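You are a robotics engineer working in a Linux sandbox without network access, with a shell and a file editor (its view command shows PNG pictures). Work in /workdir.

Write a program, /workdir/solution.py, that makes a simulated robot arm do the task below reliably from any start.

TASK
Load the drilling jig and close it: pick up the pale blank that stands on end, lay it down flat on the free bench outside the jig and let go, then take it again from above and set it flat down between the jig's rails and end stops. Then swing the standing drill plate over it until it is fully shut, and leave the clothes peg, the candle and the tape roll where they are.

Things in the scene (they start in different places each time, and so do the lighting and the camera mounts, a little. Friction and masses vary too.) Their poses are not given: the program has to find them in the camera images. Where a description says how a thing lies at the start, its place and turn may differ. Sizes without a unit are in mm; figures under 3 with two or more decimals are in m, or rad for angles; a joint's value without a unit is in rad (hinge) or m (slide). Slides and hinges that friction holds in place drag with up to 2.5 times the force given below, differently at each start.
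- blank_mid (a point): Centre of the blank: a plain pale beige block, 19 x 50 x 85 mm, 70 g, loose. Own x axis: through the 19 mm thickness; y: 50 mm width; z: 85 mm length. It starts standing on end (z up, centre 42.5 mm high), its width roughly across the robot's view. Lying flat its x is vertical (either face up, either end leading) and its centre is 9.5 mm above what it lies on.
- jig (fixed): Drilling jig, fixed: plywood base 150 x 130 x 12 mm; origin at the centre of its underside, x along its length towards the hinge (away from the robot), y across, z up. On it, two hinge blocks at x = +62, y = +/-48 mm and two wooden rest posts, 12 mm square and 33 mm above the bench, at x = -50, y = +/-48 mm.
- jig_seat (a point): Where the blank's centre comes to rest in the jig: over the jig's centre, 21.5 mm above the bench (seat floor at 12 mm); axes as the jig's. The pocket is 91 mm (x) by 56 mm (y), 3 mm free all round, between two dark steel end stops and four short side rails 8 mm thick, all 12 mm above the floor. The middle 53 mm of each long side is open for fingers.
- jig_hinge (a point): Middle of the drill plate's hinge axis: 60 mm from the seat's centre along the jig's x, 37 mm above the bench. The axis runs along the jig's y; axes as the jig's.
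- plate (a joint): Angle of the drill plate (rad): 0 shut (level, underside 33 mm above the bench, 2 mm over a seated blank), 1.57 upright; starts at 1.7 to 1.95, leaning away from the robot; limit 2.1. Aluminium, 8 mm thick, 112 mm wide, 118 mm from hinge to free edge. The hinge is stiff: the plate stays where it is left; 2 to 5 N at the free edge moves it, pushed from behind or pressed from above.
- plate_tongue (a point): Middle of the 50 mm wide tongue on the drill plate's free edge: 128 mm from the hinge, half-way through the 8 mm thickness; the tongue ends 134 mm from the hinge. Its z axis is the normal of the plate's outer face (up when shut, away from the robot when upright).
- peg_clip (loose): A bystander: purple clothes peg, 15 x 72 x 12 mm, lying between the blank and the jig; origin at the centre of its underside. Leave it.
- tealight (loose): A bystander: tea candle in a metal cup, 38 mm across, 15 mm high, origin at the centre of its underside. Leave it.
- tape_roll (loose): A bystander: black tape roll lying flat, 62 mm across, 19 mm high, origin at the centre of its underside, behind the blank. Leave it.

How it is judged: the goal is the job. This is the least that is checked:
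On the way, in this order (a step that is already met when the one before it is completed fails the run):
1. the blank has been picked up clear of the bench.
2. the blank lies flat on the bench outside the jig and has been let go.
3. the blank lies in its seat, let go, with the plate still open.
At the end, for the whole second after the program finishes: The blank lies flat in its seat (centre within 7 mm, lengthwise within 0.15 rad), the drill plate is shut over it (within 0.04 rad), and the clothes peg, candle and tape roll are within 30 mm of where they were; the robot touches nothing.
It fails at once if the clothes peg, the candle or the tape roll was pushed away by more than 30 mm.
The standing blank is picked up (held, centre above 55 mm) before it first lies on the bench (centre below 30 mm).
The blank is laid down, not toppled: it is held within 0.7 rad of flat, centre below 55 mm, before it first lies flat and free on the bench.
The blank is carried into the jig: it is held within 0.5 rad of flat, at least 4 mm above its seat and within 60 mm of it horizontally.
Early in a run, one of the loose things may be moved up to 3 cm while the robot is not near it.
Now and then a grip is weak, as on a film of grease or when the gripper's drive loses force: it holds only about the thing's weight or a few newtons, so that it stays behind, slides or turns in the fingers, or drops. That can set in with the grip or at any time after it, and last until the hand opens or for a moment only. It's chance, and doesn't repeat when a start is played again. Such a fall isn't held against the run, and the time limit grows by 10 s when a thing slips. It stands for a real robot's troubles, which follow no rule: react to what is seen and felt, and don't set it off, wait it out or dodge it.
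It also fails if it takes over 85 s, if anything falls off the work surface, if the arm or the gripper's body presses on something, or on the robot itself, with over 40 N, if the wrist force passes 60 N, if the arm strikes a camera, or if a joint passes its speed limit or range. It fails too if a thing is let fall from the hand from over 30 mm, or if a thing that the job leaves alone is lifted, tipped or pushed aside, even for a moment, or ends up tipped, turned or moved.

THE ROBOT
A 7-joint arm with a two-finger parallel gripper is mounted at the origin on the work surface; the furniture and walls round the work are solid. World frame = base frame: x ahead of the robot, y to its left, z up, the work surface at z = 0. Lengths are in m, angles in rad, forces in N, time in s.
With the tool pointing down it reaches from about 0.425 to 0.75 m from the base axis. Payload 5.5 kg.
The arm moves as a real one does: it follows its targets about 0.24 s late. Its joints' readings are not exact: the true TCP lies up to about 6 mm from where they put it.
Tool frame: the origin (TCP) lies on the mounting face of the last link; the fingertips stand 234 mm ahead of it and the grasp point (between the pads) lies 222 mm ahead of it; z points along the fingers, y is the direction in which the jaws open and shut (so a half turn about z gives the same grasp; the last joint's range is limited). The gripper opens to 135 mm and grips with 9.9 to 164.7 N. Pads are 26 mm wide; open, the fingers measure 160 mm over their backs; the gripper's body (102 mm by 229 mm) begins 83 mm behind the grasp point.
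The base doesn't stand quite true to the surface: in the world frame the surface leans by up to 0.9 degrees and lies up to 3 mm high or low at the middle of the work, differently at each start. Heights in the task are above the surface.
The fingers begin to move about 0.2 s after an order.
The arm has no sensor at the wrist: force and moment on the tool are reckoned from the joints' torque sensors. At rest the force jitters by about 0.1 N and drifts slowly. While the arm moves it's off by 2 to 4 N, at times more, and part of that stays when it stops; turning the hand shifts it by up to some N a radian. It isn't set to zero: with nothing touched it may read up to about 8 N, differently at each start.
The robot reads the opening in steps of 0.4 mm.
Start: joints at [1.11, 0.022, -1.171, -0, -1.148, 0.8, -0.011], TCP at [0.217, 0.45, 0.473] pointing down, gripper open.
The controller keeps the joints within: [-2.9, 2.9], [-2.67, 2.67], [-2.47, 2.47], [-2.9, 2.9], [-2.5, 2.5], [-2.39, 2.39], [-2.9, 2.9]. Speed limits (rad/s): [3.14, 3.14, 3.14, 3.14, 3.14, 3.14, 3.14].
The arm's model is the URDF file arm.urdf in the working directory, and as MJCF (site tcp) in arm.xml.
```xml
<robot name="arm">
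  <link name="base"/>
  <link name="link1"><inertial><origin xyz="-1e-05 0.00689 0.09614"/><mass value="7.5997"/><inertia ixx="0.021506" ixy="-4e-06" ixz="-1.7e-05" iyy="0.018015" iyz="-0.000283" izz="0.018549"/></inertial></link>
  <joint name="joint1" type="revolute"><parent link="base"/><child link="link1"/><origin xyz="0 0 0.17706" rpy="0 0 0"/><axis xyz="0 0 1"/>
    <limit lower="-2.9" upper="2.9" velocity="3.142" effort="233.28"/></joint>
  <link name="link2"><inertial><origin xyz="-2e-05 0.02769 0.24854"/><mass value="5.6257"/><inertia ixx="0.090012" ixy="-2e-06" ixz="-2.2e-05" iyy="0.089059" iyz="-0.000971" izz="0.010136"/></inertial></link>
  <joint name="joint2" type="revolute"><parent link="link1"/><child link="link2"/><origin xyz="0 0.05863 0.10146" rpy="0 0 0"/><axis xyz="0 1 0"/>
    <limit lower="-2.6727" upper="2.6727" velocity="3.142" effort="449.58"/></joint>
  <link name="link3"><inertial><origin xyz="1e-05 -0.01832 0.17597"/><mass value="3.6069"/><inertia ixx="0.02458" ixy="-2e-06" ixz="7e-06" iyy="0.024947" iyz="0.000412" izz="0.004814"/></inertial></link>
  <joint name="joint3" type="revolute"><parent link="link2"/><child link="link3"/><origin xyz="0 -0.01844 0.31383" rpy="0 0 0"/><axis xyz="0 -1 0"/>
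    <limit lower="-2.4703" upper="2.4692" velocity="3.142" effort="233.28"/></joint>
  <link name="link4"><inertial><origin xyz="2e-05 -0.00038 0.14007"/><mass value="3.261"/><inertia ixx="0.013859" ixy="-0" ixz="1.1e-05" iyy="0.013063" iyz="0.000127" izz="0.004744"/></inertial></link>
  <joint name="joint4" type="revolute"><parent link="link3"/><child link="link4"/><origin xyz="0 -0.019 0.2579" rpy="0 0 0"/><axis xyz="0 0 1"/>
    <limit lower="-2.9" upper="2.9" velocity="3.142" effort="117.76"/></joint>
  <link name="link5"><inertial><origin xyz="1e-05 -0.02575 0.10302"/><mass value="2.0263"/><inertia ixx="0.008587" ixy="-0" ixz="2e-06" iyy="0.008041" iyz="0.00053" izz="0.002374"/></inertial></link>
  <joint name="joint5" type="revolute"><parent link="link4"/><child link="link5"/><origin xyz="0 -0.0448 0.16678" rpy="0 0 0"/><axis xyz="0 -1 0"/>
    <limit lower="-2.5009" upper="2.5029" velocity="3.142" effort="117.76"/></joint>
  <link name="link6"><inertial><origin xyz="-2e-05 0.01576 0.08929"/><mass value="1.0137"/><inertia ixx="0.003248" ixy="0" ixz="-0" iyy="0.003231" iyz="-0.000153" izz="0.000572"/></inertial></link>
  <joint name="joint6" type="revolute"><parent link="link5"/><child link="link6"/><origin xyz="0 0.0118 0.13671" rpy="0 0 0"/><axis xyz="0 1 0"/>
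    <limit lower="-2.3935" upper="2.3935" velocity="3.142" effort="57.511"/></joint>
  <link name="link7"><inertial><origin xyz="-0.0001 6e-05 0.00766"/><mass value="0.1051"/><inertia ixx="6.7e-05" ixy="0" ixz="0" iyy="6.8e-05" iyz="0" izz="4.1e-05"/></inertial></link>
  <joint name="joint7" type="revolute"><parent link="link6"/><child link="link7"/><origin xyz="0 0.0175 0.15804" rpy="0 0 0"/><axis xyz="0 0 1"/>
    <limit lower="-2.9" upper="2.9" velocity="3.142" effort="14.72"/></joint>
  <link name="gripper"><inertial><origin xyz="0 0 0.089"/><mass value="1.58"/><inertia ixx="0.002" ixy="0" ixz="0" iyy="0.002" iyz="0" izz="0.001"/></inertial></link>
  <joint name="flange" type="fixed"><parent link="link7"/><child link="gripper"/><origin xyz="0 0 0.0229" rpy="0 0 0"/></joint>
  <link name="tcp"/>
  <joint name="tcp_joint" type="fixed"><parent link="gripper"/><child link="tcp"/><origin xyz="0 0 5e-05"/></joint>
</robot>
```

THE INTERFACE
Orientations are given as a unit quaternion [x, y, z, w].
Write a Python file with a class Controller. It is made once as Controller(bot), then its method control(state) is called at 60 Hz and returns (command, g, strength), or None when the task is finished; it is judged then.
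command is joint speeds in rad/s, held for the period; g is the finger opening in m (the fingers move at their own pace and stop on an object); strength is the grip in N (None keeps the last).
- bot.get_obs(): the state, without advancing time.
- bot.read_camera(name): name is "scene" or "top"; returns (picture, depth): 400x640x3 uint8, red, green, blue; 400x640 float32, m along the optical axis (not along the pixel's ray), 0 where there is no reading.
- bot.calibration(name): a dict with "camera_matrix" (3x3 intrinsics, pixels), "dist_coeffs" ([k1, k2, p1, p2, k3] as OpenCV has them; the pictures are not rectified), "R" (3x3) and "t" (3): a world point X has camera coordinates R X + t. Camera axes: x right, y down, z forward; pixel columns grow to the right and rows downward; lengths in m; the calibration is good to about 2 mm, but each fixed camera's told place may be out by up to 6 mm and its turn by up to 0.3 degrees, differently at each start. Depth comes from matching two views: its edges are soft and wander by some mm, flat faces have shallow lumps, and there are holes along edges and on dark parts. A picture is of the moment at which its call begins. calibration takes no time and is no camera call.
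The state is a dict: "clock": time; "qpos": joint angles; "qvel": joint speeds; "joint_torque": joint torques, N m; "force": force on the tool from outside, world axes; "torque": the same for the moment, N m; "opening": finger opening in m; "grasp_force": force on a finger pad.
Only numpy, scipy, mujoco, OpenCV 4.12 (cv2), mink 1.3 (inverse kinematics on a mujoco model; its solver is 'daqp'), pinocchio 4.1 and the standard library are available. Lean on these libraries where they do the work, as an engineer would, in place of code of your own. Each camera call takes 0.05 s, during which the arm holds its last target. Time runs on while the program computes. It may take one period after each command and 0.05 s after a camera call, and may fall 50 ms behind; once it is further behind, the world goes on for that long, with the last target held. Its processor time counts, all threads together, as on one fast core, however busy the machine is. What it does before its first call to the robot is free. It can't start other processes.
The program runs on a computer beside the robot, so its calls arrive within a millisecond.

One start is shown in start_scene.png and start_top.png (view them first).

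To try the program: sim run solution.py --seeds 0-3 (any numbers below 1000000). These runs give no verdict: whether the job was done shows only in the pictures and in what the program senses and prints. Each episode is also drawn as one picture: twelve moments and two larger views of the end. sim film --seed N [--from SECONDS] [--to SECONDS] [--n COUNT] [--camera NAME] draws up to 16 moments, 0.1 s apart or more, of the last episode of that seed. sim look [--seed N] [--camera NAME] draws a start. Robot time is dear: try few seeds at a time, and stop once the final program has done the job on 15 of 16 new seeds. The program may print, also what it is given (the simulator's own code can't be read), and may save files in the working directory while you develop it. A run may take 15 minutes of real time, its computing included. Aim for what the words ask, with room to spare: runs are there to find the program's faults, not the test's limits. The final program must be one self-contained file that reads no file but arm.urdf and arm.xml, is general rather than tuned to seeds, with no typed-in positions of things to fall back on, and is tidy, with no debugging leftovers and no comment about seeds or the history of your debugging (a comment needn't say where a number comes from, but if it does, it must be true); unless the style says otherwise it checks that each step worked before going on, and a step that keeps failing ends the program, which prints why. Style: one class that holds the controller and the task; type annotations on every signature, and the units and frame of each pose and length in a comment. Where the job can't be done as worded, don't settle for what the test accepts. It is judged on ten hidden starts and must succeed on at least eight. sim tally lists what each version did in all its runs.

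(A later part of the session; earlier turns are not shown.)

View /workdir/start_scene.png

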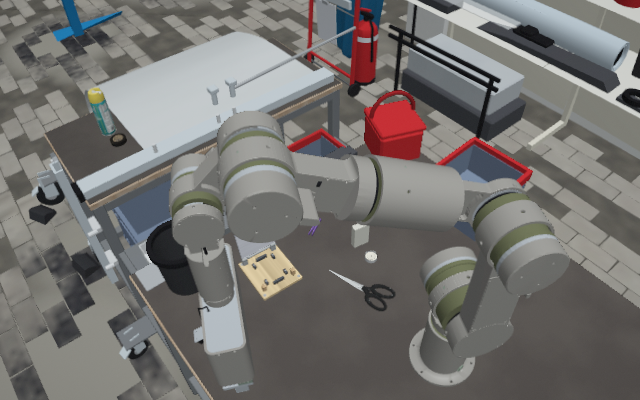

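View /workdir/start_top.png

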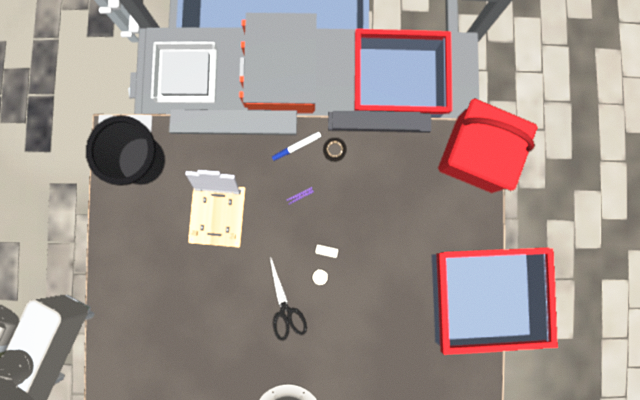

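```bash
cd /workdir && cat -n solution.py | sed -n 1,520p
```

```bash
cd /workdir && cat -n solution.py | sed -n 520,1000p
```

```text
     1	"""Lay the standing blank flat, load it into the drilling jig and shut the drill plate.
     2	
     3	Lengths are in m, angles in rad, forces in N and times in s.
     4	The bench frame is the world frame tilted and raised so that z = 0 is the work surface
     5	as the top camera sees it. Everything is in that frame unless a comment says otherwise.
     6	A hand pose is [x, y, z, yaw, pitch] of the grasp point: the jaws open level and across the
     7	heading `yaw`; pitch 0 points the fingers down and a positive pitch swings them to the heading.
     8	A face pose is [x, y, z, yaw] of the middle of a level rectangle, its long side along `yaw`.
     9	"""
    10	from collections.abc import Callable, Generator, Iterable
    11	from functools import cache
    12	from itertools import count, pairwise, product
    13	from typing import Any
    14	
    15	import cv2
    16	import mink
    17	import mujoco
    18	import numpy as np
    19	from scipy.interpolate import CubicSpline
    20	from scipy.ndimage import gaussian_filter1d, maximum_filter1d
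    21	from scipy.spatial.transform import Rotation
    22	
    23	Array = np.ndarray
    24	Command = tuple[Array, float, float]  # joint speeds (rad/s), opening (m), grip (N)
    25	Plan = tuple[Array, float, Array]  # hand pose to grip at, opening (m), hand pose to let go at
    26	Steps = Generator[Command, None, Any]
    27	
    28	DT = 1 / 60
    29	MAX_HANDLINGS = 7  # tries at moving the blank before giving up
    30	SEAT_TRIES = 4  # tries at entering the pocket with one grip
    31	
    32	# Blank (m). For each way it can rest: long and short side of its top face, and that face's height.
    33	LENGTH, WIDTH, THICKNESS = 0.085, 0.050, 0.019
    34	RESTS = {"end": (WIDTH, THICKNESS, LENGTH), "edge": (LENGTH, THICKNESS, WIDTH),
    35	         "flat": (LENGTH, WIDTH, THICKNESS)}
    36	
    37	# Jig (m, jig frame). Steel parts are (|x|, |y|, length, width, darkness in the picture).
    38	FLOOR, POST_TOP, PLATE_TOP = 0.012, 0.033, 0.172  # heights; the plate upright
    39	STEEL = ((0.0485, 0.0, 0.006, 0.036, 1.0), (0.034, 0.032, 0.015, 0.008, 0.6))
    40	HINGE_X, HINGE_Z, PLATE_HALF = 0.060, 0.037, 0.004
    41	PUSH_RADIUS = 0.105  # from the hinge to where the fingertips bear on the plate
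    42	
    43	# Hand (m, tool frame).
    44	GRASP_AHEAD = 0.222  # grasp point ahead of the TCP
    45	TIP_AHEAD = 0.012  # fingertips ahead of the grasp point
    46	PAD_HALF = 0.013
    47	LEANS = (0.28, 0.42)  # pitches (rad) for grips from above, which keep the body off the plate
    48	PUSH_PITCH = 0.18  # rad
    49	TIP_GAP = 0.003  # fingertips above the underside of a flat blank
    50	FULL_OPENING = 0.135
    51	FLAT_OPENING = 0.084
    52	OPENINGS = {"end": 0.12, "edge": FULL_OPENING, "flat": FLAT_OPENING}  # coming down on the blank
    53	HOVER = 0.083  # height above a grip from which the hand comes straight down
    54	LIFT = 0.062  # straight lift after a grip
    55	GAUGE_SHIFT = 0.006  # how far off centre the hand stands to gauge the blank's place by touch
    56	GRIP = 30.0  # N
    57	PAD_TOUCH = 0.04  # N
    58	
    59	# Arm (m).
    60	SHOULDER_Z = 0.2785  # height of joint 2
    61	WRIST_BEHIND = 0.403  # joint 6 behind the grasp point
    62	
    63	# With the top camera's told focal length, the rails' known spacing measures 0.8 % short.
    64	FOCAL_CORRECTION = 0.992
    65	
    66	# Map of obstacle heights: first cell's centre (x, y), cell size, and cells along x and y.
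    67	MAP_ORIGIN, CELL, MAP_SIZE = np.array([0.0, -0.6]), 0.005, (200, 240)
    68	LOW_THING = 0.020  # height given to things that show in colour but are lost in the depth noise
    69	
    70	
    71	class Controller:
    72	    """Runs the task as a generator that yields one command per control period."""
    73	
    74	    def __init__(self, bot: Any) -> None:
    75	        cv2.setNumThreads(1)
    76	        self.bot = bot
    77	        self.model = mujoco.MjModel.from_xml_path("arm.xml")
    78	        # Narrowed ranges (rad) keep the elbow up and the arm from folding onto itself.
    79	        self.model.jnt_range[[2, 4, 5]] = [[-2.3, -0.15], [-2.1, 2.1], [-2.3, 2.3]]
    80	        self.arm = mink.Configuration(self.model)
    81	        self.limits = [mink.ConfigurationLimit(self.model, min_distance_from_limits=0.03)]
    82	        self.tool_task = mink.FrameTask("tcp", "site", position_cost=30.0, orientation_cost=10.0)
    83	        self.posture = np.array([0.0, 0.2, -1.2, 0.0, -0.9, 0.7, 0.0])
    84	        self.posture_task = mink.PostureTask(
    85	            self.model, cost=0.02 * np.array([0.2, 0.3, 1.8, 1.0, 1.0, 1.0, 0.2]))
    86	        self.posture_task.set_target(self.posture)
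    87	
    88	        calibration = bot.calibration("top")
    89	        self.intrinsics = np.array(calibration["camera_matrix"])
    90	        self.intrinsics[[0, 1], [0, 1]] *= FOCAL_CORRECTION
    91	        self.distortion = np.asarray(calibration["dist_coeffs"])
    92	        # A bench point p has camera coordinates camera_rotation @ p + camera_shift.
    93	        self.camera_rotation = np.asarray(calibration["R"])
    94	        self.camera_shift = np.asarray(calibration["t"])
    95	        pixels = np.mgrid[:400, :640][::-1].reshape(2, -1).T.astype(np.float32)
    96	        rays = cv2.undistortPoints(pixels[:, None], self.intrinsics, self.distortion)
    97	        self.rays = np.dstack([rays.reshape(400, 640, 2), np.ones((400, 640))])
    98	
    99	        # The arm's readings put a bench point p at bench_rotation @ (p + arm_offset) (world frame).
   100	        self.bench_rotation = np.eye(3)
   101	        self.arm_offset = np.zeros(3)
   102	        self.picture = np.zeros((400, 640, 3), np.float32)
   103	        self.cloud = np.zeros((400, 640, 3))  # bench point of each pixel; z = -1 without a reading
   104	        self.heights = np.full(MAP_SIZE, LOW_THING, np.float32)  # 0 on free bench
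   105	        self.jig = np.zeros(4)  # face pose of the seat's floor
   106	        self.first_picture = self.picture  # the bench before the arm came over it
   107	        self.empty_seat = FLOOR  # height of the empty seat as the camera measures it
   108	
   109	        self.state = bot.get_obs()
   110	        self.target = np.array(self.state["qpos"])  # joint target (rad)
   111	        self.pose = self.hand_pose(self.target)  # hand pose at the target
   112	        self.home = self.pose.copy()
   113	        self.opening = float(self.state["opening"])
   114	        self.lean = LEANS[0]  # pitch for gripping the flat blank
   115	        self.width = WIDTH  # of the blank between the jaws
   116	        self.gripped_at = self.pose.copy()  # hand pose at the last grip
   117	        self.load: Array | None = None  # points of the held blank (tool axes, from the grasp point)
   118	        self.expected = np.zeros(3)  # where to look for the top of the blank next
   119	        self.steps = self.run()
   120	
   121	    def control(self, state: dict[str, Any]) -> Command | None:
   122	        self.state = state
   123	        try:
   124	            return next(self.steps, None)
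   125	        except RuntimeError as reason:
   126	            print(f"Stopped at {state['clock']:.1f} s: {reason}")
   127	            return None
   128	
   129	    def report(self, message: str) -> None:
   130	        print(f"{self.state['clock']:5.1f} s  {message}")
   131	
   132	    # ---------------------------------------------------------------- task
   133	
   134	    def run(self) -> Steps:
   135	        self.look(3)
   136	        self.fit_bench()
   137	        self.find_jig()
   138	        self.first_picture, self.empty_seat = self.picture, self.seat_level()
   139	        yield from self.load_jig()
   140	        yield from self.shut_plate()
   141	        self.report("done: the blank is seated and the plate is shut")
   142	
   143	    def load_jig(self) -> Steps:
   144	        """Take the next step that the blank's observed state calls for, until it is seated."""
   145	        rest, face = yield from self.survey()
   146	        self.expected = face[:3]
   147	        self.choose_lean()
   148	        laid_down = False  # laid flat on the bench by the hand, rather than dropped there
   149	        for handling in count():
   150	            yield from self.stand_aside(self.expected, 0.04 if self.expected[2] > 0.06 else 0.065)
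   151	            rest, face = yield from self.survey()
   152	            self.sight_fingers()
   153	            self.expected = face[:3]
   154	            self.report(f"blank seen ({rest}) at {face.round(3)}")
   155	            laid_down = laid_down and rest == "flat"
   156	            if laid_down and self.is_seated(face):
   157	                return
   158	            if handling == MAX_HANDLINGS:
   159	                raise RuntimeError("the blank could not be brought into its seat")
   160	            askew = self.wrap(face[3] - self.jig[3])
   161	            grasp = self.flat_grasp(face, self.jig[3] + askew)
   162	            if laid_down and abs(askew) < 0.9 and self.can_reach(grasp, FLAT_OPENING):
   163	                yield from self.seat_blank(face, grasp)
   164	            else:
   165	                laid_down = yield from self.lay_down(rest, face)
   166	
   167	    def lay_down(self, rest: str, face: Array) -> Steps:
   168	        """Lay the blank flat on free bench or, if it is hemmed in, stand it in the open first.
   169	
   170	        Returns True if it was felt to land while still held.
   171	        """
   172	        plan = self.plan_lay_down(rest, face) or self.plan_move_out(rest, face)
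   173	        if plan is None:
   174	            raise RuntimeError("found no way to take the blank and lay it on free bench")
   175	        grasp, opening, site = plan
   176	        self.look(1)
   177	        if np.linalg.norm((self.fit_blank(rest, face)[1] - face)[:2]) > 0.003:
   178	            self.report("the blank has moved")
   179	            return False
   180	        picked = yield from self.pick(rest, face, grasp, opening)
   181	        return picked and (yield from self.put_down(site))
   182	
   183	    def put_down(self, site: Array) -> Steps:
   184	        """Lower the held blank onto the bench at hand pose `site` and let go; True if it landed."""
   185	        yield from self.travel(self.raised(site, 0.05))
   186	        # A blank that has turned in the fingers lands early, and is pressed on until it is flat.
   187	        yield from self.lower(site[2] + 0.014, speed=0.035, force=10.0)
   188	        contact = yield from self.lower(site[2] - 0.016)
   189	        landed = contact is not None and self.holds()
   190	        yield from self.release()
   191	        return landed
   192	
   193	    def seat_blank(self, face: Array, grasp: Array) -> Steps:
   194	        """Take the flat blank from above and set it down in the pocket, feeling for the floor."""
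   195	        from_bench = not self.over_jig(face)
   196	        if not (yield from self.pick("flat", face, grasp, FLAT_OPENING, gauge=from_bench)):
   197	            return
   198	        along = (self.gripped_at[:3] - face[:3]) @ self.turn(grasp[3])[:, 0]
   199	        # Carried sideways, the blank tends to end up about 2 mm short of where it is aimed.
   200	        axes = self.turn(self.jig[3])
   201	        extra = np.clip(0.02 * (self.jig[:3] - face[:3]) @ axes[:, 1], -0.002, 0.002)
   202	        seat = self.raised(self.from_above(self.jig[:2], self.jig[3]), FLOOR)
   203	        seat[:3] += axes @ [along, extra, 0.0]
   204	        yield from self.travel(self.seat_approach())
   205	        for _ in range(SEAT_TRIES):
   206	            # Straight down from well above, as joints that reverse near the rails swerve the hand.
   207	            yield from self.move([self.raised(seat, 0.055)], speed=0.2)
   208	            yield from self.move([self.raised(seat, 0.021 if from_bench else 0.030)], speed=0.2)
   209	            contact = yield from self.lower(seat[2] - 0.010)
   210	            short = self.pose[2] - seat[2]
   211	            # A blank taken off the rails sits at an unknown height in the hand; the camera judges.
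   212	            if short < (0.004 if from_bench else 0.016) or contact is None or not self.holds():
   213	                yield from self.release()
   214	                return
   215	            self.report("the blank landed short of the floor; shifting away from the contact")
   216	            yield from self.move([self.raised(seat, 0.035)])
   217	            seat[:2] -= 0.0035 * contact / np.linalg.norm(contact)
   218	        self.report("the blank will not go in; putting it back to take it afresh")
   219	        yield from self.move([self.seat_approach()], speed=0.2)
   220	        yield from self.put_down(grasp)
   221	
   222	    def over_jig(self, face: Array) -> bool:
   223	        x, y, _ = (face[:3] - self.jig[:3]) @ self.turn(self.jig[3])
   224	        return abs(x) < 0.085 and abs(y) < 0.075
   225	
   226	    def is_seated(self, face: Array) -> bool:
   227	        """Whether the flat blank at `face` lies in the pocket, down on its floor."""
   228	        offset = ((face[:3] - self.jig[:3]) @ self.turn(self.jig[3]))[:2]
   229	        return (np.abs(offset).max() < 0.005 and abs(self.wrap(face[3] - self.jig[3])) < 0.1
   230	                and self.seat_level() - self.empty_seat < THICKNESS + 0.004)
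   231	
   232	    def shut_plate(self) -> Steps:
   233	        """Push the plate over from behind with closed fingers and press it onto its posts."""
   234	        arc = [self.push_pose(angle) for angle in np.linspace(np.pi / 2, 0.12, 12)]
   235	        shut = self.push_pose(0.0)
   236	        behind = arc[0].copy()
   237	        behind[:3] += 0.068 * self.turn(self.jig[3])[:, 0]  # clears the plate at its widest open
   238	        self.opening = 0.0
   239	        for _ in range(2):
   240	            yield from self.travel(self.raised(behind, 0.055))
   241	            yield from self.settle(0.1)
   242	            yield from self.move([behind], speed=0.2)
   243	            unloaded = self.state["force"]
   244	            yield from self.move(arc, speed=0.11,
   245	                                 stop=lambda: np.linalg.norm(self.state["force"] - unloaded) > 28)
   246	            contact = None
   247	            if self.pose[2] < arc[-2][2]:
   248	                contact = yield from self.lower(shut[2] - 0.008, force=13.0)
   249	            felt_shut = contact is not None and self.pose[2] - shut[2] < 0.004
   250	            yield from self.move([self.raised(self.pose, 0.06)])
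   251	            yield from self.stand_aside(self.jig[:3], 0.065)
   252	            self.look()
   253	            seen_at = FLOOR + self.seat_level() - self.empty_seat
   254	            if felt_shut and abs(seen_at - HINGE_Z - PLATE_HALF) < 0.005:
   255	                return
   256	            self.report("the plate is not shut yet")
< truncated lines 257-271 >
...teps:
   272	        """Grip the blank at hand pose `grasp` and lift it; True if it came along."""
   273	        self.width = self.jaw_span(rest, face, grasp)
   274	        self.opening = opening
   275	        if gauge:
   276	            grasp = grasp + [*(GAUGE_SHIFT * self.turn(grasp[3])[:, 1]), 0.0, 0.0]
   277	        yield from self.travel(self.raised(grasp, HOVER if rest == "end" else 0.05))
   278	        yield from self.settle(0.1)
   279	        if rest != "flat":
   280	            yield from self.move([grasp], speed=0.2)
   281	        elif self.over_jig(face):
   282	            yield from self.move([self.raised(grasp, 0.01)], speed=0.2)
   283	            yield from self.lower(self.level(face) - 0.013 + self.tip_drop(grasp[4]))
   284	        else:
   285	            yield from self.feel_down(grasp)
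   286	        yield from self.settle()
   287	        if gauge:
   288	            yield from self.gauge_offset(face)
   289	        if (yield from self.grip()):
   290	            self.gripped_at = self.hand_pose(self.state["qpos"])
   291	            self.load = (self.blank_points(rest, face) - self.gripped_at[:3]) @ self.axes(grasp)
   292	            yield from self.move([self.raised(self.pose, LIFT)], speed=0.15)
   293	            yield from self.settle(0.06)
   294	            if self.holds():
   295	                return True
   296	        self.report("the blank did not come along")
   297	        self.load = None
   298	        yield from self.release()
   299	        return False
   300	
   301	    def grip(self) -> Steps:
   302	        """Close on the blank, and do it again if the grip feels weak; True if it is held firmly."""
   303	        for _ in range(3):
   304	            yield from self.jaws(0.0)
   305	            if not self.holds() or self.state["grasp_force"] > 0.85 * GRIP:
   306	                return self.holds()
   307	            self.report("the grip is weak; gripping again")
   308	            yield from self.jaws(self.width + 0.025)
   309	        return False
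   310	
   311	    def feel_down(self, grasp: Array) -> Steps:
   312	        """Find the bench with the open fingers beside the flat blank, then take up pose `grasp`."""
   313	        yield from self.move([self.raised(grasp, 0.011)], speed=0.2)
   314	        contact = yield from self.lower(grasp[2] - 0.017)
   315	        tips = self.pose[2] - self.tip_drop(grasp[4])
   316	        if contact is not None and tips < 0.012:
   317	            self.shift_arm(np.array([0.0, 0.0, tips]))
   318	        grasp = self.raised(grasp, self.pose[2] + TIP_GAP - grasp[2])
   319	        # The joints stick on small reversals, so the hand comes back down from higher up.
   320	        yield from self.move([self.raised(grasp, 0.018)])
   321	        yield from self.settle(0.04)
   322	        yield from self.move([grasp])
   323	
   324	    def gauge_offset(self, face: Array) -> Steps:
   325	        """Correct the arm's offset across the jaws by the opening at which a pad meets the blank.
   326	
   327	        The hand stands GAUGE_SHIFT to the left of the blank's centre, so the right pad is first.
   328	        """
   329	        if self.state["grasp_force"] > PAD_TOUCH:
   330	            return
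   331	        for opening in np.arange(self.width + 0.024, self.width - 0.012, -0.03 * DT):
   332	            self.opening = opening
   333	            yield self.command(self.target)
   334	            if self.state["grasp_force"] > PAD_TOUCH:
   335	                pose = self.hand_pose(self.state["qpos"])
   336	                across = self.turn(pose[3])[:, 1]
   337	                error = (pose[:3] - face[:3]) @ across - (self.state["opening"] - self.width) / 2
   338	                if abs(error) < 0.006:
   339	                    self.shift_arm(error * across)
   340	                return
   341	
   342	    def release(self) -> Steps:
   343	        """Open the jaws and back straight up, noting where to look for a blank that was held."""
   344	        if self.lost():
   345	            self.report("the blank slipped out of the hand")
   346	        if self.load is not None:
   347	            centre = self.pose[:3] + self.axes(self.pose) @ self.load.mean(axis=0)
   348	            self.expected = np.array([*centre[:2], np.ptp(self.load @ self.axes(self.pose)[2])])
   349	        self.load = None
   350	        yield from self.jaws(self.width + 0.025)
   351	        yield from self.move([self.raised(self.pose, HOVER)], speed=0.3)
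   352	
   353	    def holds(self) -> bool:
   354	        return abs(self.state["opening"] - self.width) < 0.005
   355	
   356	    def lost(self) -> bool:
   357	        return self.load is not None and not self.holds()
   358	
   359	    def jaws(self, opening: float) -> Steps:
   360	        """Order an opening and wait until the fingers have come to rest."""
   361	        self.opening = opening
   362	        readings = []
   363	        while len(readings) < 30 or (np.ptp(readings[-10:]) > 0.0005 and len(readings) < 180):
   364	            readings.append(self.state["opening"])
   365	            yield self.command(self.target)
   366	
   367	    # ---------------------------------------------------------------- planning
   368	
   369	    def choose_lean(self) -> None:
   370	        """Lean back no further than it takes for the hand to have room over the seat."""
   371	        for lean in LEANS:
   372	            self.lean = lean
   373	            if self.can_reach(self.flat_grasp(self.jig, self.jig[3]), FLAT_OPENING, 0.01):
   374	                return
   375	
   376	    def free_spots(self) -> tuple[Array, Array]:
   377	        """Places (x, y) within reach that have room for the blank, and a cost for being cramped."""
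   378	        room = cv2.distanceTransform((self.heights == 0).astype(np.uint8), cv2.DIST_L2, 5) * CELL
   379	        cells = np.argwhere(room[::5, ::5] > 0.055) * 5
   380	        cells = cells[np.linalg.norm(MAP_ORIGIN + cells * CELL, axis=1) > 0.425]
   381	        return MAP_ORIGIN + cells * CELL, 8 * np.maximum(0.09 - room[tuple(cells.T)], 0)
   382	
   383	    def plan_lay_down(self, rest: str, face: Array) -> Plan | None:
   384	        """How to take the blank and leave it flat on free bench.
   385	
   386	        Roomy sites near the jig and parallel to it are preferred, and so are low carries.
   387	        """
   388	        spots, cramped = self.free_spots()
   389	        turns = np.repeat([0.0, -0.3, 0.3, -0.6, 0.6], len(spots))
   390	        spots, cramped = np.tile(spots, (5, 1)), np.tile(cramped, 5)
   391	        spot_costs = np.linalg.norm(spots - self.jig[:2], axis=1) + 0.3 * np.abs(turns) + cramped
   392	        options = []
   393	        # Held by its ends, the blank is parallel to the jig when the hand is square to it.
   394	        squares = (-np.pi / 2, np.pi / 2) if rest == "edge" else (0.0,)
   395	        for (grasp, pitch), square in product(self.grasps(rest, face), squares):
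   396	            if self.can_reach(grasp, OPENINGS[rest]):
   397	                sites = np.column_stack(np.broadcast_arrays(
   398	                    *spots.T, self.tip_drop(pitch) + TIP_GAP, self.jig[3] + turns + square, pitch))
   399	                costs = (spot_costs + self.strain(sites) + self.strain(grasp)
   400	                         + 5 * np.linalg.norm(grasp[:2] - face[:2]) + 0.5 * abs(pitch))
   401	                options += [(cost, grasp, site) for cost, site in zip(costs, sites) if cost < np.inf]
   402	
   403	        hand = self.hand_points(WIDTH)
   404	        best, plan, tried = np.inf, None, 0
   405	        for cost, grasp, site in sorted(options, key=lambda option: option[0]):
   406	            if cost >= best or (plan is not None and tried > 40):
   407	                break
   408	            if self.headroom(site, self.hand_points(OPENINGS[rest])) > site[2] - 0.008:
   409	                continue
   410	            tried += 1
   411	            askew = self.wrap(site[3] + squares[0] - self.jig[3])
   412	            regrasp = self.from_above(site[:2], self.jig[3] + askew)
   413	            carries = np.vstack([
   414	                self.route(self.raised(grasp, LIFT), self.raised(site, 0.05), hand),
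   415	                self.route(self.raised(regrasp, LIFT), self.seat_approach(), hand)])
   416	            cost += 3 * max(carries[:, 2].max() - 0.12, 0)
   417	            if (cost < best and self.strain(carries).max() < np.inf
   418	                    and self.can_reach(site, OPENINGS[rest])
   419	                    and self.can_reach(regrasp, FLAT_OPENING, 0.015)):
   420	                best, plan = cost, (grasp, OPENINGS[rest], site)
   421	        return plan
   422	
   423	    def plan_move_out(self, rest: str, face: Array) -> Plan | None:
   424	        """How to take a hemmed-in blank from above and set it down in the open, resting as it is."""
   425	        spots, cramped = self.free_spots()
   426	        spots = spots[np.argsort(np.linalg.norm(spots - face[:2], axis=1) + cramped)]
   427	        found = self.tight_grasp(rest, face)
   428	        if found is None:
   429	            return None
   430	        grasp, opening = found
   431	        flat = rest == "flat"
   432	        z = self.tip_drop(grasp[4]) + TIP_GAP if flat else grasp[2]
   433	        for spot in spots:
   434	            yaw = self.jig[3] if flat else np.arctan2(spot[1], spot[0]) + np.pi / 2
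   435	            turn = self.wrap(yaw - face[3])
   436	            xy = spot + self.turn(turn)[:2, :2] @ (grasp[:2] - face[:2])
   437	            site = np.array([*xy, z, grasp[3] + turn, grasp[4]])
   438	            next_grasps = self.grasps(rest, np.array([*spot, face[2], yaw]))
   439	            ways = sum(self.can_reach(pose, OPENINGS[rest], 0.015) for pose, _ in next_grasps)
   440	            if ways >= 3 and self.can_reach(site, opening + 0.01, 0.01):
   441	                return grasp, opening, site
   442	        return None
   443	
   444	    def tight_grasp(self, rest: str, face: Array) -> tuple[Array, float] | None:
   445	        """A hand pose and opening that fit in among the blank's neighbours, either way across it."""
   446	        flat, bearing = rest == "flat", np.arctan2(face[1], face[0])
   447	        pitches = (0.0, -0.3, 0.3, -0.6, 0.6)
   448	        shifts = (0.0, -0.012, 0.012, -0.03, 0.03) if flat else (0.0,)
   449	        for slack, shift, pitch, quarter in product((0.02, 0.0), shifts, pitches, (np.pi / 2, 0.0)):
   450	            yaw = bearing + self.wrap(face[3] + quarter - bearing)
   451	            grasp = np.array([*face[:2], face[2] - 0.014, yaw, pitch])
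   452	            grasp[:3] += shift * self.turn(yaw)[:, 0]
   453	            span = self.jaw_span(rest, face, grasp)
   454	            if flat:
   455	                grasp[2] = self.flat_grasp(face, yaw)[2] + self.tip_drop(pitch) - self.tip_drop(self.lean)
   456	            if abs(shift) > 0.02 and span == LENGTH:
   457	                continue
   458	            # Beside a flat blank the fingers may use half of the map's margin.
   459	            opening = span + 0.018 if flat else min(span + 0.06, FULL_OPENING)
   460	            if self.can_reach(grasp, opening - 0.01 * flat, slack):
   461	                return grasp, opening
   462	        return None
   463	
   464	    def grasps(self, rest: str, face: Array) -> list[tuple[Array, float]]:
   465	        """Hand poses on the blank, each with the pitch at which it then lies flat."""
   466	        bearing = np.arctan2(face[1], face[0])
   467	        if rest == "flat":
   468	            yaw = bearing + self.wrap(face[3] - bearing)
   469	            shifts = np.outer((0.0, -0.012, 0.012, -0.024, 0.024), [*self.turn(yaw)[:, 0], 0.0, 0.0])
   470	            return [(self.flat_grasp(face, yaw) + shift, self.lean) for shift in shifts]
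   471	        yaw = bearing + self.wrap(face[3] + np.pi / 2 - bearing)
   472	        options = []
   473	        for pitch in np.radians([-45, 45, -40, 40, 50, -35]):
   474	            side = np.sign(pitch)
   475	            flat_pitch = pitch - side * np.pi / 2
   476	            # Off the mid-plane, so that the fingertips end up just above the blank's underside.
   477	            offset = self.tip_drop(flat_pitch) + TIP_GAP - THICKNESS / 2
   478	            xy = face[:2] - side * offset * self.turn(yaw)[:2, 0]
   479	            z = max(face[2] / 2 + 0.004, 0.035)
   480	            options.append((np.array([*xy, z, yaw, pitch]), flat_pitch))
   481	        return options
   482	
   483	    def flat_grasp(self, face: Array, yaw: float) -> Array:
   484	        """Hand pose on the flat blank; over the jig it is above the posts, to feel down from."""
   485	        return self.raised(self.from_above(face[:2], yaw), POST_TOP + 0.004 if self.over_jig(face) else 0.0)
   486	
   487	    def from_above(self, xy: Array, yaw: float) -> Array:
   488	        """Hand pose for gripping a blank that lies flat on the bench at `xy`."""
   489	        return np.array([*xy, self.tip_drop(self.lean) + TIP_GAP, yaw, self.lean])
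   490	
   491	    def seat_approach(self) -> Array:
   492	        """Hand pose above the seat and a little short of it, well clear of the open plate."""
   493	        xy = self.jig[:2] - 0.03 * self.turn(self.jig[3])[:2, 0]
   494	        return self.raised(self.from_above(xy, self.jig[3]), 0.06)
   495	
   496	    @staticmethod
   497	    def jaw_span(rest: str, face: Array, grasp: Array) -> float:
   498	        """The blank's size between the jaws of a hand at pose `grasp`."""
   499	        length, width, _ = RESTS[rest]
   500	        return length if abs(np.sin(grasp[3] - face[3])) > 0.7 else width
   501	
   502	    def strain(self, poses: Array) -> Array:
   503	        """A cost for each hand pose that grows as the arm folds or stretches; infinite beyond."""
   504	        wrist = poses[..., :3] - WRIST_BEHIND * self.axes(poses)[..., 2]
   505	        stretch = (np.linalg.norm(wrist - [0.0, 0.0, SHOULDER_Z], axis=-1) - 0.57) / 0.255
   506	        return np.where(np.abs(stretch) < 1, 0.3 * stretch ** 6, np.inf)
   507	
   508	    def can_reach(self, pose: Array, opening: float, slack: float = 0.0) -> bool:
   509	        """Whether the open hand can come down at `pose` and `slack` to each side."""
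   510	        ends = np.array([pose, self.raised(pose, HOVER)])
   511	        around = pose + slack * np.vstack([np.zeros(5), np.eye(2, 5), -np.eye(2, 5)])
   512	        return (self.strain(ends).max() < np.inf
   513	                and self.headroom(around, self.hand_points(opening)).max() < pose[2] - 0.005
   514	                and all(self.solve(end) is not None for end in ends))
   515	
   516	    @staticmethod
   517	    @cache
   518	    def hand_parts(opening: float) -> list[Array]:
   519	        """Points over each finger, the body, its side bracket and the wrist.
   520
```

```text
   520	
   521	        They are along the tool's axes, from the grasp point.
   522	        """
   523	        inner, outer = opening / 2, opening / 2 + 0.013
   524	        boxes = [((-PAD_HALF, inner, -0.083), (PAD_HALF, outer, TIP_AHEAD)),
   525	                 ((-PAD_HALF, -outer, -0.083), (PAD_HALF, -inner, TIP_AHEAD)),
   526	                 ((-0.038, -0.115, -GRASP_AHEAD), (0.038, 0.115, -0.083)),
   527	                 ((-0.068, -0.02, -0.125), (-0.038, 0.02, -0.083)),
   528	                 ((-0.05, -0.05, -0.46), (0.05, 0.05, -GRASP_AHEAD))]
   529	        grids = [np.meshgrid(*(np.linspace(a, b, int((b - a) / 0.025) + 2) for a, b in zip(*box)))
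   530	                 for box in boxes]
   531	        return [np.stack(grid, -1).reshape(-1, 3) for grid in grids]
   532	
   533	    def hand_points(self, opening: float) -> Array:
   534	        return np.vstack(self.hand_parts(opening))
   535	
   536	    def blank_points(self, rest: str, face: Array) -> Array:
   537	        """Points through the blank whose top is at `face`."""
   538	        grid = np.mgrid[-0.5:0.5:5j, -0.5:0.5:3j, -1:0:3j].reshape(3, -1).T
   539	        return face[:3] + (grid * RESTS[rest]) @ self.turn(face[3]).T
   540	
   541	    def headroom(self, poses: Array, points: Array, floor: float = -np.inf) -> Array:
   542	        """For each hand pose, the z at which `points` (tool axes) would first touch an obstacle.
   543	
   544	        Free bench counts as being at height `floor`.
   545	        """
   546	        offsets = points @ np.swapaxes(self.axes(poses), -1, -2)
   547	        cells = np.rint((poses[..., None, :2] + offsets[..., :2] - MAP_ORIGIN) / CELL).astype(int)
   548	        cells = np.clip(cells, 0, np.subtract(MAP_SIZE, 1))
   549	        heights = self.heights[cells[..., 0], cells[..., 1]]
   550	        return (np.where(heights > 0, heights, floor) - offsets[..., 2]).max(axis=-1)
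   551	
   552	    def route(self, start: Array, goal: Array, points: Array) -> Array:
   553	        """Hand poses from above `start` to above `goal`, past or over whatever is in the way."""
   554	        paths = []
   555	        for swing in (0.0, 0.06, 0.12, 0.18):
   556	            path = self.between(start, goal, swing)
   557	            needed = self.headroom(path, points, LOW_THING) + 0.018
   558	            needed = np.maximum(path[:, 2], maximum_filter1d(needed, 7, mode="nearest"))
   559	            path[:, 2] = gaussian_filter1d(needed, 1.2, mode="nearest")
   560	            path[[0, -1], 2] = np.maximum(path[[0, -1], 2], [start[2], goal[2]])
   561	            climb = path[:, 2].max() - max(start[2], goal[2])
   562	            if self.strain(path).max() == np.inf:
   563	                climb += 1.0
   564	            if climb < 0.02:
   565	                return path
   566	            paths.append((climb + 0.1 * swing, path))
   567	        return min(paths, key=lambda option: option[0])[1]
   568	
   569	    def travel(self, goal: Array) -> Steps:
   570	        """Go to hand pose `goal` by a clear route."""
   571	        carrying = self.load is not None
   572	        points = self.hand_points(self.width if carrying else self.opening)
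   573	        if carrying:
   574	            points = np.vstack([points, self.load])
   575	        path = self.route(self.pose, goal, points)
   576	        legs = [path[:1], path[1:], [goal]]
   577	        if self.strain(path).max() == np.inf:
   578	            # Too far to reach with the hand leaning so much: it leans only once it is there.
   579	            upright = goal * [1, 1, 1, 1, 0]
   580	            first, second = self.route(self.pose, upright, points), self.route(upright, goal, points)
   581	            legs = [first[:1], first[1:], second, [goal]]
   582	        for leg in legs:
   583	            yield from self.move(leg, speed=0.3 if carrying else 0.45)
   584	
   585	    def stand_aside(self, point: Array, radius: float) -> Steps:
   586	        """Bring the hand close beside `point`, leaning so that the camera sees `radius` round it."""
   587	        self.opening = FULL_OPENING
   588	        patch = point + [radius * self.turn(a)[:, 0] for a in np.arange(8) * np.pi / 4]
   589	        columns, rows = np.clip(self.project(patch), 0, [639, 399]).T
   590	        bearing = np.arctan2(point[1], point[0])
   591	        options = []
   592	        for gap, turn, pitch in product(radius + np.array([0.015, 0.045, 0.09, 0.15]),
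   593	                                        (-1.3, -0.9, 0.0, 0.9, 1.3), (-0.8, 0.8)):
   594	            xy = point[:2] - np.sign(pitch) * gap * self.turn(bearing + turn)[:2, 0]
   595	            pose = np.array([*xy, 0.0, bearing + turn, pitch])
   596	            pose[2] = max(self.headroom(pose, self.hand_points(self.opening)) + 0.025, 0.133)
   597	            joints = self.solve(pose) if self.strain(pose) < 0.2 else None
   598	            if joints is not None:
   599	                distance = np.linalg.norm(pose[:3] - point)
   600	                options.append((25 * distance + np.abs(joints - self.target).max(), pose, joints))
   601	        options.sort(key=lambda option: option[0])
   602	        clear = (pose for _, pose, joints in options
   603	                 if not self.arm_mask(joints)[rows, columns].any())
   604	        yield from self.travel(next(clear, self.home))
   605	        yield from self.settle(0.06)
   606	
   607	    # ---------------------------------------------------------------- motion
   608	
   609	    def command(self, joints: Array) -> Command:
   610	        speeds = np.clip((joints - self.target) / DT, -2.5, 2.5)
   611	        self.target = self.target + speeds * DT
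   612	        return speeds, self.opening, GRIP
   613	
   614	    def move(self, poses: Iterable[Array], speed: float = 0.45,
   615	             stop: Callable[[], bool] | None = None) -> Steps:
   616	        """Move smoothly through hand poses at up to `speed` (m/s), ending early on `stop()`.
   617	
   618	        Like `lower`, it halts when a carried blank is lost, until `release` has been called.
   619	        """
   620	        if self.lost():
   621	            return
   622	        path = [self.pose]
   623	        for pose in poses:
   624	            path += list(self.between(path[-1], pose)[1:])
   625	        joints = [self.target]
   626	        for pose in path[1:]:
   627	            joints.append(self.solve(pose, joints[-1]))
   628	            if joints[-1] is None:
   629	                raise RuntimeError(f"hand pose {pose.round(3)} is out of reach")
   630	        # Time each piece would take at full speed.
   631	        pieces = np.maximum(np.linalg.norm(np.diff(path, axis=0)[:, :3], axis=1) / speed,
   632	                            np.abs(np.diff(joints, axis=0)).max(axis=1) / 1.5)
   633	        times = np.concatenate([[0.0], np.cumsum(pieces + 1e-6)])
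   634	        if times[-1] < 1e-3:
   635	            return
   636	        spline = CubicSpline(times, joints)
   637	        ticks = int(max(1.5 * times[-1], 1.3 * np.sqrt(times[-1])) / DT) + 1
   638	        for share in np.arange(1, ticks + 1) / ticks:
   639	            yield self.command(spline(times[-1] * share ** 2 * (3 - 2 * share)))
   640	            if self.lost() or (stop and stop()):
   641	                yield from self.halt()
   642	                return
   643	        self.pose = path[-1]
   644	
   645	    def lower(self, z: float, speed: float = 0.013, force: float = 6.0) -> Steps:
   646	        """Creep down towards height `z` until the upward force steps by `force`.
   647	
   648	        Returns the contact's (x, y) from the grasp point, or None if nothing was met.
   649	        """
   650	        yield from self.settle(0.04)
   651	        start, drop = self.target, self.pose[2] - z
   652	        if self.lost() or drop <= 0:
   653	            return None
   654	        end = self.solve(self.raised(self.pose, -drop), start)
   655	        if end is None:
   656	            raise RuntimeError("the surface is out of reach")
   657	        wrenches = []
   658	        for share in np.linspace(0, 1, max(int(drop / speed / DT), 2)):
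   659	            yield self.command(start + share * (end - start))
   660	            wrenches.append(self.wrench())
   661	            before = np.mean(wrenches[-14:][:5], axis=0)  # a recent reading, as the sensing drifts
   662	            if wrenches[-1][2] - before[2] > force or wrenches[-1][2] - wrenches[0][2] > 24:
   663	                yield from self.halt()
   664	                _, _, push, about_x, about_y, _ = (wrenches[-1] + self.wrench()) / 2 - before
   665	                yield from self.settle()
   666	                return np.array([-about_y, about_x]) / max(push, force)
   667	            if self.lost():
   668	                break
   669	        self.pose = self.hand_pose(self.target)
   670	        return None
   671	
   672	    def halt(self) -> Steps:
   673	        """Take the target back to where the lagging arm is now."""
   674	        gap = np.abs(self.target - self.state["qpos"]).max()
   675	        for joints in np.linspace(self.target, self.state["qpos"], 3 + int(gap / 0.03))[1:]:
   676	            yield self.command(joints)
   677	        self.pose = self.hand_pose(self.target)
   678	
   679	    def wrench(self) -> Array:
   680	        """Force on the tool and its moment about the grasp point (N, N m; world axes)."""
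   681	        force, lever = self.state["force"], GRASP_AHEAD * self.axes(self.pose)[:, 2]
   682	        return np.concatenate([force, self.state["torque"] - np.cross(lever, force)])
   683	
   684	    def settle(self, speed: float = 0.008) -> Steps:
   685	        """Wait while the arm catches up with its target, until no joint exceeds `speed` (rad/s)."""
   686	        for tick in range(60):
   687	            if tick > 10 and np.abs(self.state["qvel"]).max() < speed:
   688	                return
   689	            yield self.command(self.target)
   690	
   691	    # ---------------------------------------------------------------- geometry
   692	
   693	    @staticmethod
   694	    def wrap(angle: float) -> float:
   695	        """The smallest angle that equals `angle` but for half turns."""
   696	        return (angle + np.pi / 2) % np.pi - np.pi / 2
   697	
   698	    @staticmethod
   699	    def turn(yaw: float) -> Array:
   700	        return Rotation.from_euler("z", yaw).as_matrix()
   701	
   702	    @staticmethod
   703	    def axes(pose: Array) -> Array:
   704	        """The tool's axes, as columns, at a hand pose or at each of several."""
   705	        angles = np.stack([pose[..., 3], np.pi - pose[..., 4]], axis=-1)
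   706	        return Rotation.from_euler("ZY", angles).as_matrix()
   707	
   708	    @staticmethod
   709	    def raised(pose: Array, height: float) -> Array:
   710	        return pose + [0.0, 0.0, height, 0.0, 0.0]
   711	
   712	    @staticmethod
   713	    def tip_drop(pitch: float) -> float:
   714	        """How far the lowest fingertip edge lies below the grasp point."""
   715	        return TIP_AHEAD * np.cos(pitch) + PAD_HALF * abs(np.sin(pitch))
   716	
   717	    @staticmethod
   718	    def between(start: Array, end: Array, swing: float = 0.0) -> Array:
   719	        """Closely spaced hand poses that curve round the robot's base, `swing` closer half-way."""
   720	        samples = 2 + int(max((np.linalg.norm((end - start)[:3]) + swing) / 0.02,
   721	                              np.abs(end - start)[3:].max() / 0.1))
   722	        polar = np.linspace(*([np.hypot(*p[:2]), np.arctan2(p[1], p[0]), *p[2:]]
   723	                              for p in (start, end)), samples)
   724	        radius, bearing = polar[:, 0] - swing * np.sin(np.linspace(0, np.pi, samples)), polar[:, 1]
   725	        return np.column_stack([radius * np.cos(bearing), radius * np.sin(bearing), polar[:, 2:]])
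   726	
   727	    def solve(self, pose: Array, guess: Array | None = None) -> Array | None:
   728	        """Joint angles for a hand pose, or None if it is out of reach."""
   729	        axes = self.bench_rotation @ self.axes(pose)
   730	        tcp = self.bench_rotation @ (pose[:3] + self.arm_offset) - GRASP_AHEAD * axes[:, 2]
   731	        self.tool_task.set_target(
   732	            mink.SE3.from_rotation_and_translation(mink.SO3.from_matrix(axes), tcp))
   733	        if guess is None:
   734	            guess = np.array([np.arctan2(pose[1], pose[0]), *self.posture[1:]])
   735	        self.arm.update(guess)
   736	        for _ in range(20):
   737	            step = mink.solve_ik(self.arm, [self.tool_task, self.posture_task], 1.0, "daqp",
   738	                                 damping=1e-6, limits=self.limits)
   739	            self.arm.integrate_inplace(step * min(1.0, 0.4 / (np.abs(step).max() + 1e-12)), 1.0)
   740	            if np.abs(step).max() < 1e-3:
   741	                break
   742	        reached = np.linalg.norm(self.tool_task.compute_error(self.arm)) < 5e-4
   743	        return self.arm.q if reached else None
   744	
   745	    def hand_pose(self, joints: Array) -> Array:
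   746	        self.arm.update(np.asarray(joints))
   747	        axes = self.bench_rotation.T @ self.arm.data.site_xmat[0].reshape(3, 3)
   748	        tcp = self.arm.data.site_xpos[0] @ self.bench_rotation - self.arm_offset
   749	        yaw = np.arctan2(-axes[0, 1], axes[1, 1])
   750	        pitch = np.arctan2(axes[:, 2] @ self.turn(yaw)[:, 0], -axes[2, 2])
   751	        return np.array([*(tcp + GRASP_AHEAD * axes[:, 2]), yaw, pitch])
   752	
   753	    def shift_arm(self, change: Array) -> None:
   754	        """Add a measured `change` (x, y, z) to the offset between the arm and the camera."""
   755	        self.arm_offset += change
   756	        self.pose = self.hand_pose(self.target)
   757	
   758	    # ---------------------------------------------------------------- vision
   759	
   760	    def look(self, frames: int = 2) -> None:
   761	        """Average a few views of the top camera into `picture` and `cloud`."""
   762	        pictures, depths = map(np.array, zip(*(self.bot.read_camera("top") for _ in range(frames))))
   763	        self.picture = pictures.mean(axis=0, dtype=np.float32)
   764	        depth = (depths.sum(axis=0) / np.maximum((depths > 0).sum(axis=0), 1)).astype(np.float32)
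   765	        depth = cv2.medianBlur(depth, 3)
   766	        self.cloud = (self.rays * depth[..., None] - self.camera_shift) @ self.camera_rotation
   767	        self.cloud[depth == 0, 2] = -1.0
   768	
   769	    def survey(self) -> Steps:
   770	        """Find the blank and renew the obstacle map; moves the arm right away if it has to."""
   771	        for attempt in range(3):
   772	            if attempt == 2:
   773	                yield from self.travel(self.home)
   774	                yield from self.settle()
   775	            self.look()
   776	            found = self.find_blank()
   777	            if found:
   778	                self.map_obstacles(*found)
   779	                return found
   780	        raise RuntimeError("the blank was not found")
   781	
   782	    def fit_bench(self) -> None:
   783	        """Fit the work surface and move everything from the world frame to the bench frame."""
   784	        points = self.cloud[::3, ::3].reshape(-1, 3)
   785	        points = points[(np.abs(points - [0.42, 0.0, 0.0]) < [0.28, 0.33, 0.03]).all(axis=1)]
   786	        terms = np.column_stack([points[:, :2], np.ones(len(points))])
   787	        on_bench = np.ones(len(points), bool)
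   788	        for tolerance in (0.010, 0.006, 0.005, 0.005):
   789	            plane = np.linalg.lstsq(terms[on_bench], points[on_bench, 2], rcond=None)[0]
   790	            on_bench = np.abs(points[:, 2] - terms @ plane) < tolerance
   791	        self.bench_rotation = Rotation.from_rotvec([plane[1], -plane[0], 0.0]).as_matrix()
   792	        origin = np.array([0.0, 0.0, plane[2]])  # world frame
   793	        self.cloud = (self.cloud - origin) @ self.bench_rotation
   794	        self.camera_shift = self.camera_shift + self.camera_rotation @ origin
   795	        self.camera_rotation = self.camera_rotation @ self.bench_rotation
   796	        # Until it is felt, the surface is taken to lie at world z = 0 in the middle of the work.
   797	        self.shift_arm(np.array([0.0, 0.0, -0.5 * plane[0]]))
   798	        self.home = self.pose.copy()
   799	
   800	    def project(self, points: Array) -> Array:
   801	        """Pixels (column, row) of bench points."""
   802	        seen = points @ self.camera_rotation.T + self.camera_shift
   803	        seen = np.clip(seen / seen[:, 2:], -1.0, 1.0)  # the lens model folds back further out
   804	        pixels = cv2.projectPoints(seen, np.zeros(3), np.zeros(3), self.intrinsics, self.distortion)
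   805	        return np.rint(pixels[0][:, 0]).astype(np.int32)
   806	
   807	    def overhead(self, image: Array, face: Array, size: tuple[int, int], step: float) -> Array:
   808	        """Resample a camera image on a level grid centred on `face`, indexed [along, across]."""
   809	        along, across = self.turn(face[3])[:, :2].T * step
   810	        corner = face[:3] - along * (size[0] - 1) / 2 - across * (size[1] - 1) / 2
   811	        to_camera = self.camera_rotation @ np.column_stack([across, along, corner])
   812	        to_camera[:, 2] += self.camera_shift
   813	        maps = cv2.initUndistortRectifyMap(self.intrinsics, self.distortion, np.linalg.inv(to_camera),
   814	                                           np.eye(3), size[::-1], cv2.CV_32FC1)
   815	        return cv2.remap(image.astype(np.float32), *maps, cv2.INTER_LINEAR)
   816	
   817	    @staticmethod
   818	    def rectangle(along: Array, across: Array, length: float, width: float, step: float) -> Array:
   819	        """How much of each cell (size `step`, at `along`, `across`) a centred rectangle covers."""
   820	        return (np.clip((length / 2 - np.abs(along)) / step + 0.5, 0, 1)
   821	                * np.clip((width / 2 - np.abs(across)) / step + 0.5, 0, 1)).astype(np.float32)
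   822	
   823	    def search(self, inside: Array, outside: Array, length: float, width: float, z: float,
   824	               yaws: Array) -> tuple[float, Array]:
   825	        """Best face pose at height `z` of a rectangle filled by one mask and not ringed by another.
   826	
   827	        Returns it with its score, which is 1 for a perfect match.
   828	        """
   829	        step, size, area = 0.004, (171, 261), np.array([0.45, 0.0, z, 0.0])
   830	        masks = np.dstack([self.overhead(mask, area, size, step) for mask in (inside, outside)])
   831	        half = int((np.hypot(length, width) / 2 + 0.015) / step)
   832	        x, y = np.mgrid[-half:half + 1, -half:half + 1] * step
   833	        best = -np.inf, area
   834	        for yaw in yaws:
   835	            along, across = x * np.cos(yaw) + y * np.sin(yaw), y * np.cos(yaw) - x * np.sin(yaw)
   836	            core, rim, ring = (self.rectangle(along, across, length + extra, width + extra, step)
   837	                               for extra in (0.0, 0.008, 0.020))
   838	            ring -= rim
   839	            kernel = np.dstack([core / core.sum(), -ring / ring.sum()])
   840	            scores = cv2.matchTemplate(masks, kernel, cv2.TM_CCORR)
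   841	            cell = np.unravel_index(scores.argmax(), scores.shape)
   842	            if scores[cell] > best[0]:
   843	                xy = area[:2] + (np.add(cell, half) - np.subtract(size, 1) / 2) * step
   844	                best = float(scores[cell]), np.array([*xy, z, yaw])
   845	        return best
   846	
   847	    def align(self, image: Array, face: Array, template: Array) -> tuple[float, Array]:
   848	        """Refine a face pose by aligning a 1 mm template with an image; returns match and pose."""
   849	        pad, face, match = 12, face.copy(), 0.0
   850	        middle = (np.array(template.shape[::-1]) - 1) / 2
   851	        for _ in range(2):
   852	            view = self.overhead(image, face, tuple(np.add(template.shape, 2 * pad)), 0.001)
   853	            try:
   854	                match, warp = cv2.findTransformECC(
   855	                    template, view, np.float32([[1, 0, pad], [0, 1, pad]]), cv2.MOTION_EUCLIDEAN,
   856	                    (cv2.TERM_CRITERIA_COUNT | cv2.TERM_CRITERIA_EPS, 40, 1e-5), None, 7)
   857	            except cv2.error:
   858	                return 0.0, face
   859	            across, along = (warp @ [*middle, 1] - middle - pad) * 0.001
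   860	            face[:3] += self.turn(face[3]) @ [along, across, 0.0]
   861	            face[3] -= np.arctan2(warp[1, 0], warp[0, 0])
   862	        return match, face
   863	
   864	    def find_jig(self) -> None:
   865	        """Find the plywood base, then fix the seat by the steel stops and rails."""
   866	        red, green, blue = np.moveaxis(self.picture, 2, 0)
   867	        wood = (green > 170) & (red - blue > 10) & (np.abs(self.cloud[..., 2]) < 0.05)
   868	        # The plate hides the base beyond the hinge, which leaves a square to be seen.
   869	        _, face = self.search(wood, wood, 0.13, 0.13, FLOOR, np.arange(-0.6, 0.61, 0.075))
   870	        face[:3] += self.turn(face[3]) @ [0.01, 0.0, 0.010]
   871	        x, y = np.abs(np.mgrid[-54:55, -39:40]) * 0.001
   872	        template = 1 - sum(dark * self.rectangle(x - cx, y - cy, length, width, 0.001)
   873	                           for cx, cy, length, width, dark in STEEL)
   874	        match, face = self.align(red, face, template)
   875	        if match < 0.8:
   876	            raise RuntimeError("the jig's rails and stops were not found")
   877	        self.jig = np.array([*face[:2], FLOOR, face[3]])
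   878	        self.report(f"jig found at {self.jig.round(3)}")
   879	
   880	    def bench_colour(self) -> Array:
   881	        return np.median(self.picture[::4, ::4][np.abs(self.cloud[::4, ::4, 2]) < 0.004], axis=0)
   882	
   883	    def find_blank(self) -> tuple[str, Array] | None:
   884	        """How the blank rests (a key of RESTS) and the face pose of its top, if it is in full view."""
   885	        white = self.picture[..., 2] > min(2.35 * self.bench_colour()[2], 240)
   886	        top = cv2.dilate(self.cloud[..., 2], np.ones((5, 5)))
   887	        found = {}
   888	        for rest, (length, width, z) in RESTS.items():
   889	            level = (top > z - 0.015) & (top < z + 0.035)
   890	            found[rest] = self.search(white & level, white, length, width, z,
   891	                                      np.arange(0, np.pi, np.pi / 15))
   892	        rest = max(found, key=lambda name: found[name][0])
   893	        score, face = found[rest]
   894	        over_jig = self.over_jig(face)
   895	        if over_jig:
   896	            face[2] += FLOOR
   897	        match, face = self.fit_blank(rest, face)
   898	        return (rest, face) if score > 0.5 and match > (0.6 if over_jig else 0.85) else None
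   899	
   900	    def fit_blank(self, rest: str, face: Array) -> tuple[float, Array]:
   901	        """Refine the face pose of the blank's top; returns the match and the pose."""
   902	        length, width, _ = RESTS[rest]
   903	        rows, columns = int(length * 500) + 6, int(width * 500) + 6
   904	        x, y = np.mgrid[-rows:rows + 1, -columns:columns + 1] * 0.001
   905	        # Blue parts the blank from plywood, and the floor of 180 hides its shaded sides.
   906	        return self.align(np.maximum(self.picture[..., 2], 180), face,
   907	                          self.rectangle(x, y, length, width, 0.001))
   908	
   909	    def level(self, face: Array) -> float:
   910	        """Height that the camera measures round the middle of a face."""
   911	        return float(np.median(self.overhead(self.cloud[..., 2], face, (13, 7), 0.004)))
   912	
   913	    def seat_level(self) -> float:
   914	        """Measured height of whatever is uppermost over the seat."""
   915	        return self.level(self.jig + [0.0, 0.0, THICKNESS, 0.0])
   916	
   917	    def sight_fingers(self) -> None:
   918	        """Correct the arm's offset by where the fingertips hide parts of the first picture."""
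   919	        gain = np.median(self.picture[::8, ::8] / (self.first_picture[::8, ::8] + 1), axis=(0, 1))
   920	        hidden = np.abs(self.picture - np.minimum(gain * self.first_picture, 255)).max(axis=2) > 28
   921	        pose = self.hand_pose(self.state["qpos"])
   922	        axes, camera = self.turn(pose[3]), -self.camera_shift @ self.camera_rotation
   923	        tips = pose[:3] + TIP_AHEAD * self.axes(pose)[:, 2]
   924	        template, pad = np.zeros((51, 211), np.float32), 18  # 1 mm cells, level with the tips
   925	        for finger in self.hand_parts(self.opening)[:2]:
   926	            rays = pose[:3] + finger @ self.axes(pose).T - camera
   927	            shadow = (camera + rays * (tips[2] - camera[2]) / rays[:, 2:] - tips) @ axes
   928	            cells = np.rint(shadow[:, 1::-1] * 1000 + [105, 25]).astype(np.int32)
   929	            cv2.fillConvexPoly(template, cv2.convexHull(cells), 1.0)
   930	        view = self.overhead(hidden, np.array([*tips, pose[3]]), (51 + 2 * pad, 211 + 2 * pad), 0.001)
   931	        near_fingers = cv2.dilate(template, np.ones((51, 21)))
   932	        scores = cv2.matchTemplate(view, template, cv2.TM_CCOEFF_NORMED, mask=near_fingers)
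   933	        _, match, _, (across, along) = cv2.minMaxLoc(np.nan_to_num(scores, posinf=0.0))
   934	        if match > 0.9:
   935	            self.shift_arm(axes @ [pad - along, pad - across, 0] * 0.001)
   936	
   937	    def arm_mask(self, joints: Array) -> Array:
   938	        """Pixels of the top camera that the arm may cover."""
   939	        pose = self.hand_pose(joints)
   940	        links = self.arm.data.xpos[2:7] @ self.bench_rotation - self.arm_offset
   941	        discs = links[:, None] + [0.13 * self.turn(a)[:, 0] for a in np.arange(8) * np.pi / 4]
   942	        parts = [np.vstack(pair) for pair in pairwise(discs)]
   943	        parts += [pose[:3] + part @ self.axes(pose).T for part in self.hand_parts(self.opening)]
   944	        mask = np.zeros((400, 640), np.uint8)
   945	        for part in parts:
   946	            cv2.fillConvexPoly(mask, cv2.convexHull(self.project(part)), 1)
   947	        return mask
   948	
   949	    def map_obstacles(self, rest: str, face: Array) -> None:
   950	        """Renew the height map wherever the camera sees it, leaving out the blank at `face`."""
   951	        blank = np.zeros((400, 640), np.uint8)
   952	        outline = cv2.convexHull(self.project(self.blank_points(rest, face)))
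   953	        blank = cv2.dilate(cv2.fillConvexPoly(blank, outline, 1), np.ones((11, 11))) > 0
   954	        z = self.cloud[..., 2]
   955	        arm = cv2.dilate(self.arm_mask(self.target) | (z > 0.35), np.ones((25, 25))) > 0
   956	
   957	        ratio = self.picture / self.bench_colour()
   958	        odd = (np.abs(ratio.mean(axis=2) - 1.05) > 0.33) | (np.ptp(ratio, axis=2) > 0.25)
   959	        beyond = cv2.medianBlur(np.uint8((z < -0.05) & (z > -0.99)), 5)
   960	        odd |= cv2.dilate(beyond, np.ones((41, 41))) > 0  # keep well back from the bench's edges
   961	        middle = np.array([*(MAP_ORIGIN + np.subtract(MAP_SIZE, 1) / 2 * CELL), 0.0, 0.0])
   962	        heights = LOW_THING * np.float32(self.overhead(~odd | blank, middle, MAP_SIZE, CELL) < 0.6)
   963	        points = self.cloud[(z > LOW_THING) & ~arm & ~blank]
   964	        cells = np.rint((points[:, :2] - MAP_ORIGIN) / CELL).astype(int)
   965	        inside = ((cells >= 0) & (cells < MAP_SIZE)).all(axis=1)
   966	        np.maximum.at(heights, tuple(cells[inside].T), points[inside, 2])
   967	
   968	        # Grown for a margin, tall things more: the depth picture rounds off their upper edges.
   969	        centres = MAP_ORIGIN + np.moveaxis(np.indices(MAP_SIZE), 0, -1) * CELL
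   970	        x, y = np.moveaxis((centres - self.jig[:2]) @ self.turn(self.jig[3])[:2, :2], -1, 0)
   971	        beside = np.abs(y) < 0.075  # x and y are in the jig frame
   972	        heights = np.where(beside & (np.abs(x - 0.03) < 0.1), np.minimum(heights, LOW_THING), heights)
   973	        near, far = (cv2.getStructuringElement(cv2.MORPH_ELLIPSE, (size, size)) for size in (5, 9))
   974	        heights = np.maximum(cv2.dilate(heights, near), cv2.dilate(heights * (heights > 0.06), far))
   975	        # The jig is known better from its dimensions than from depth.
   976	        heights = np.maximum(heights, POST_TOP * (beside & (np.abs(x) < 0.075)), dtype=np.float32)
   977	        heights[beside & (x > HINGE_X - PLATE_HALF) & (x < 0.13)] = PLATE_TOP
   978	        hidden = cv2.dilate(self.overhead(arm, middle, MAP_SIZE, CELL), near) > 0
   979	        self.heights = np.where(hidden, np.maximum(self.heights, heights * (heights > LOW_THING)),
   980	                                heights)
```

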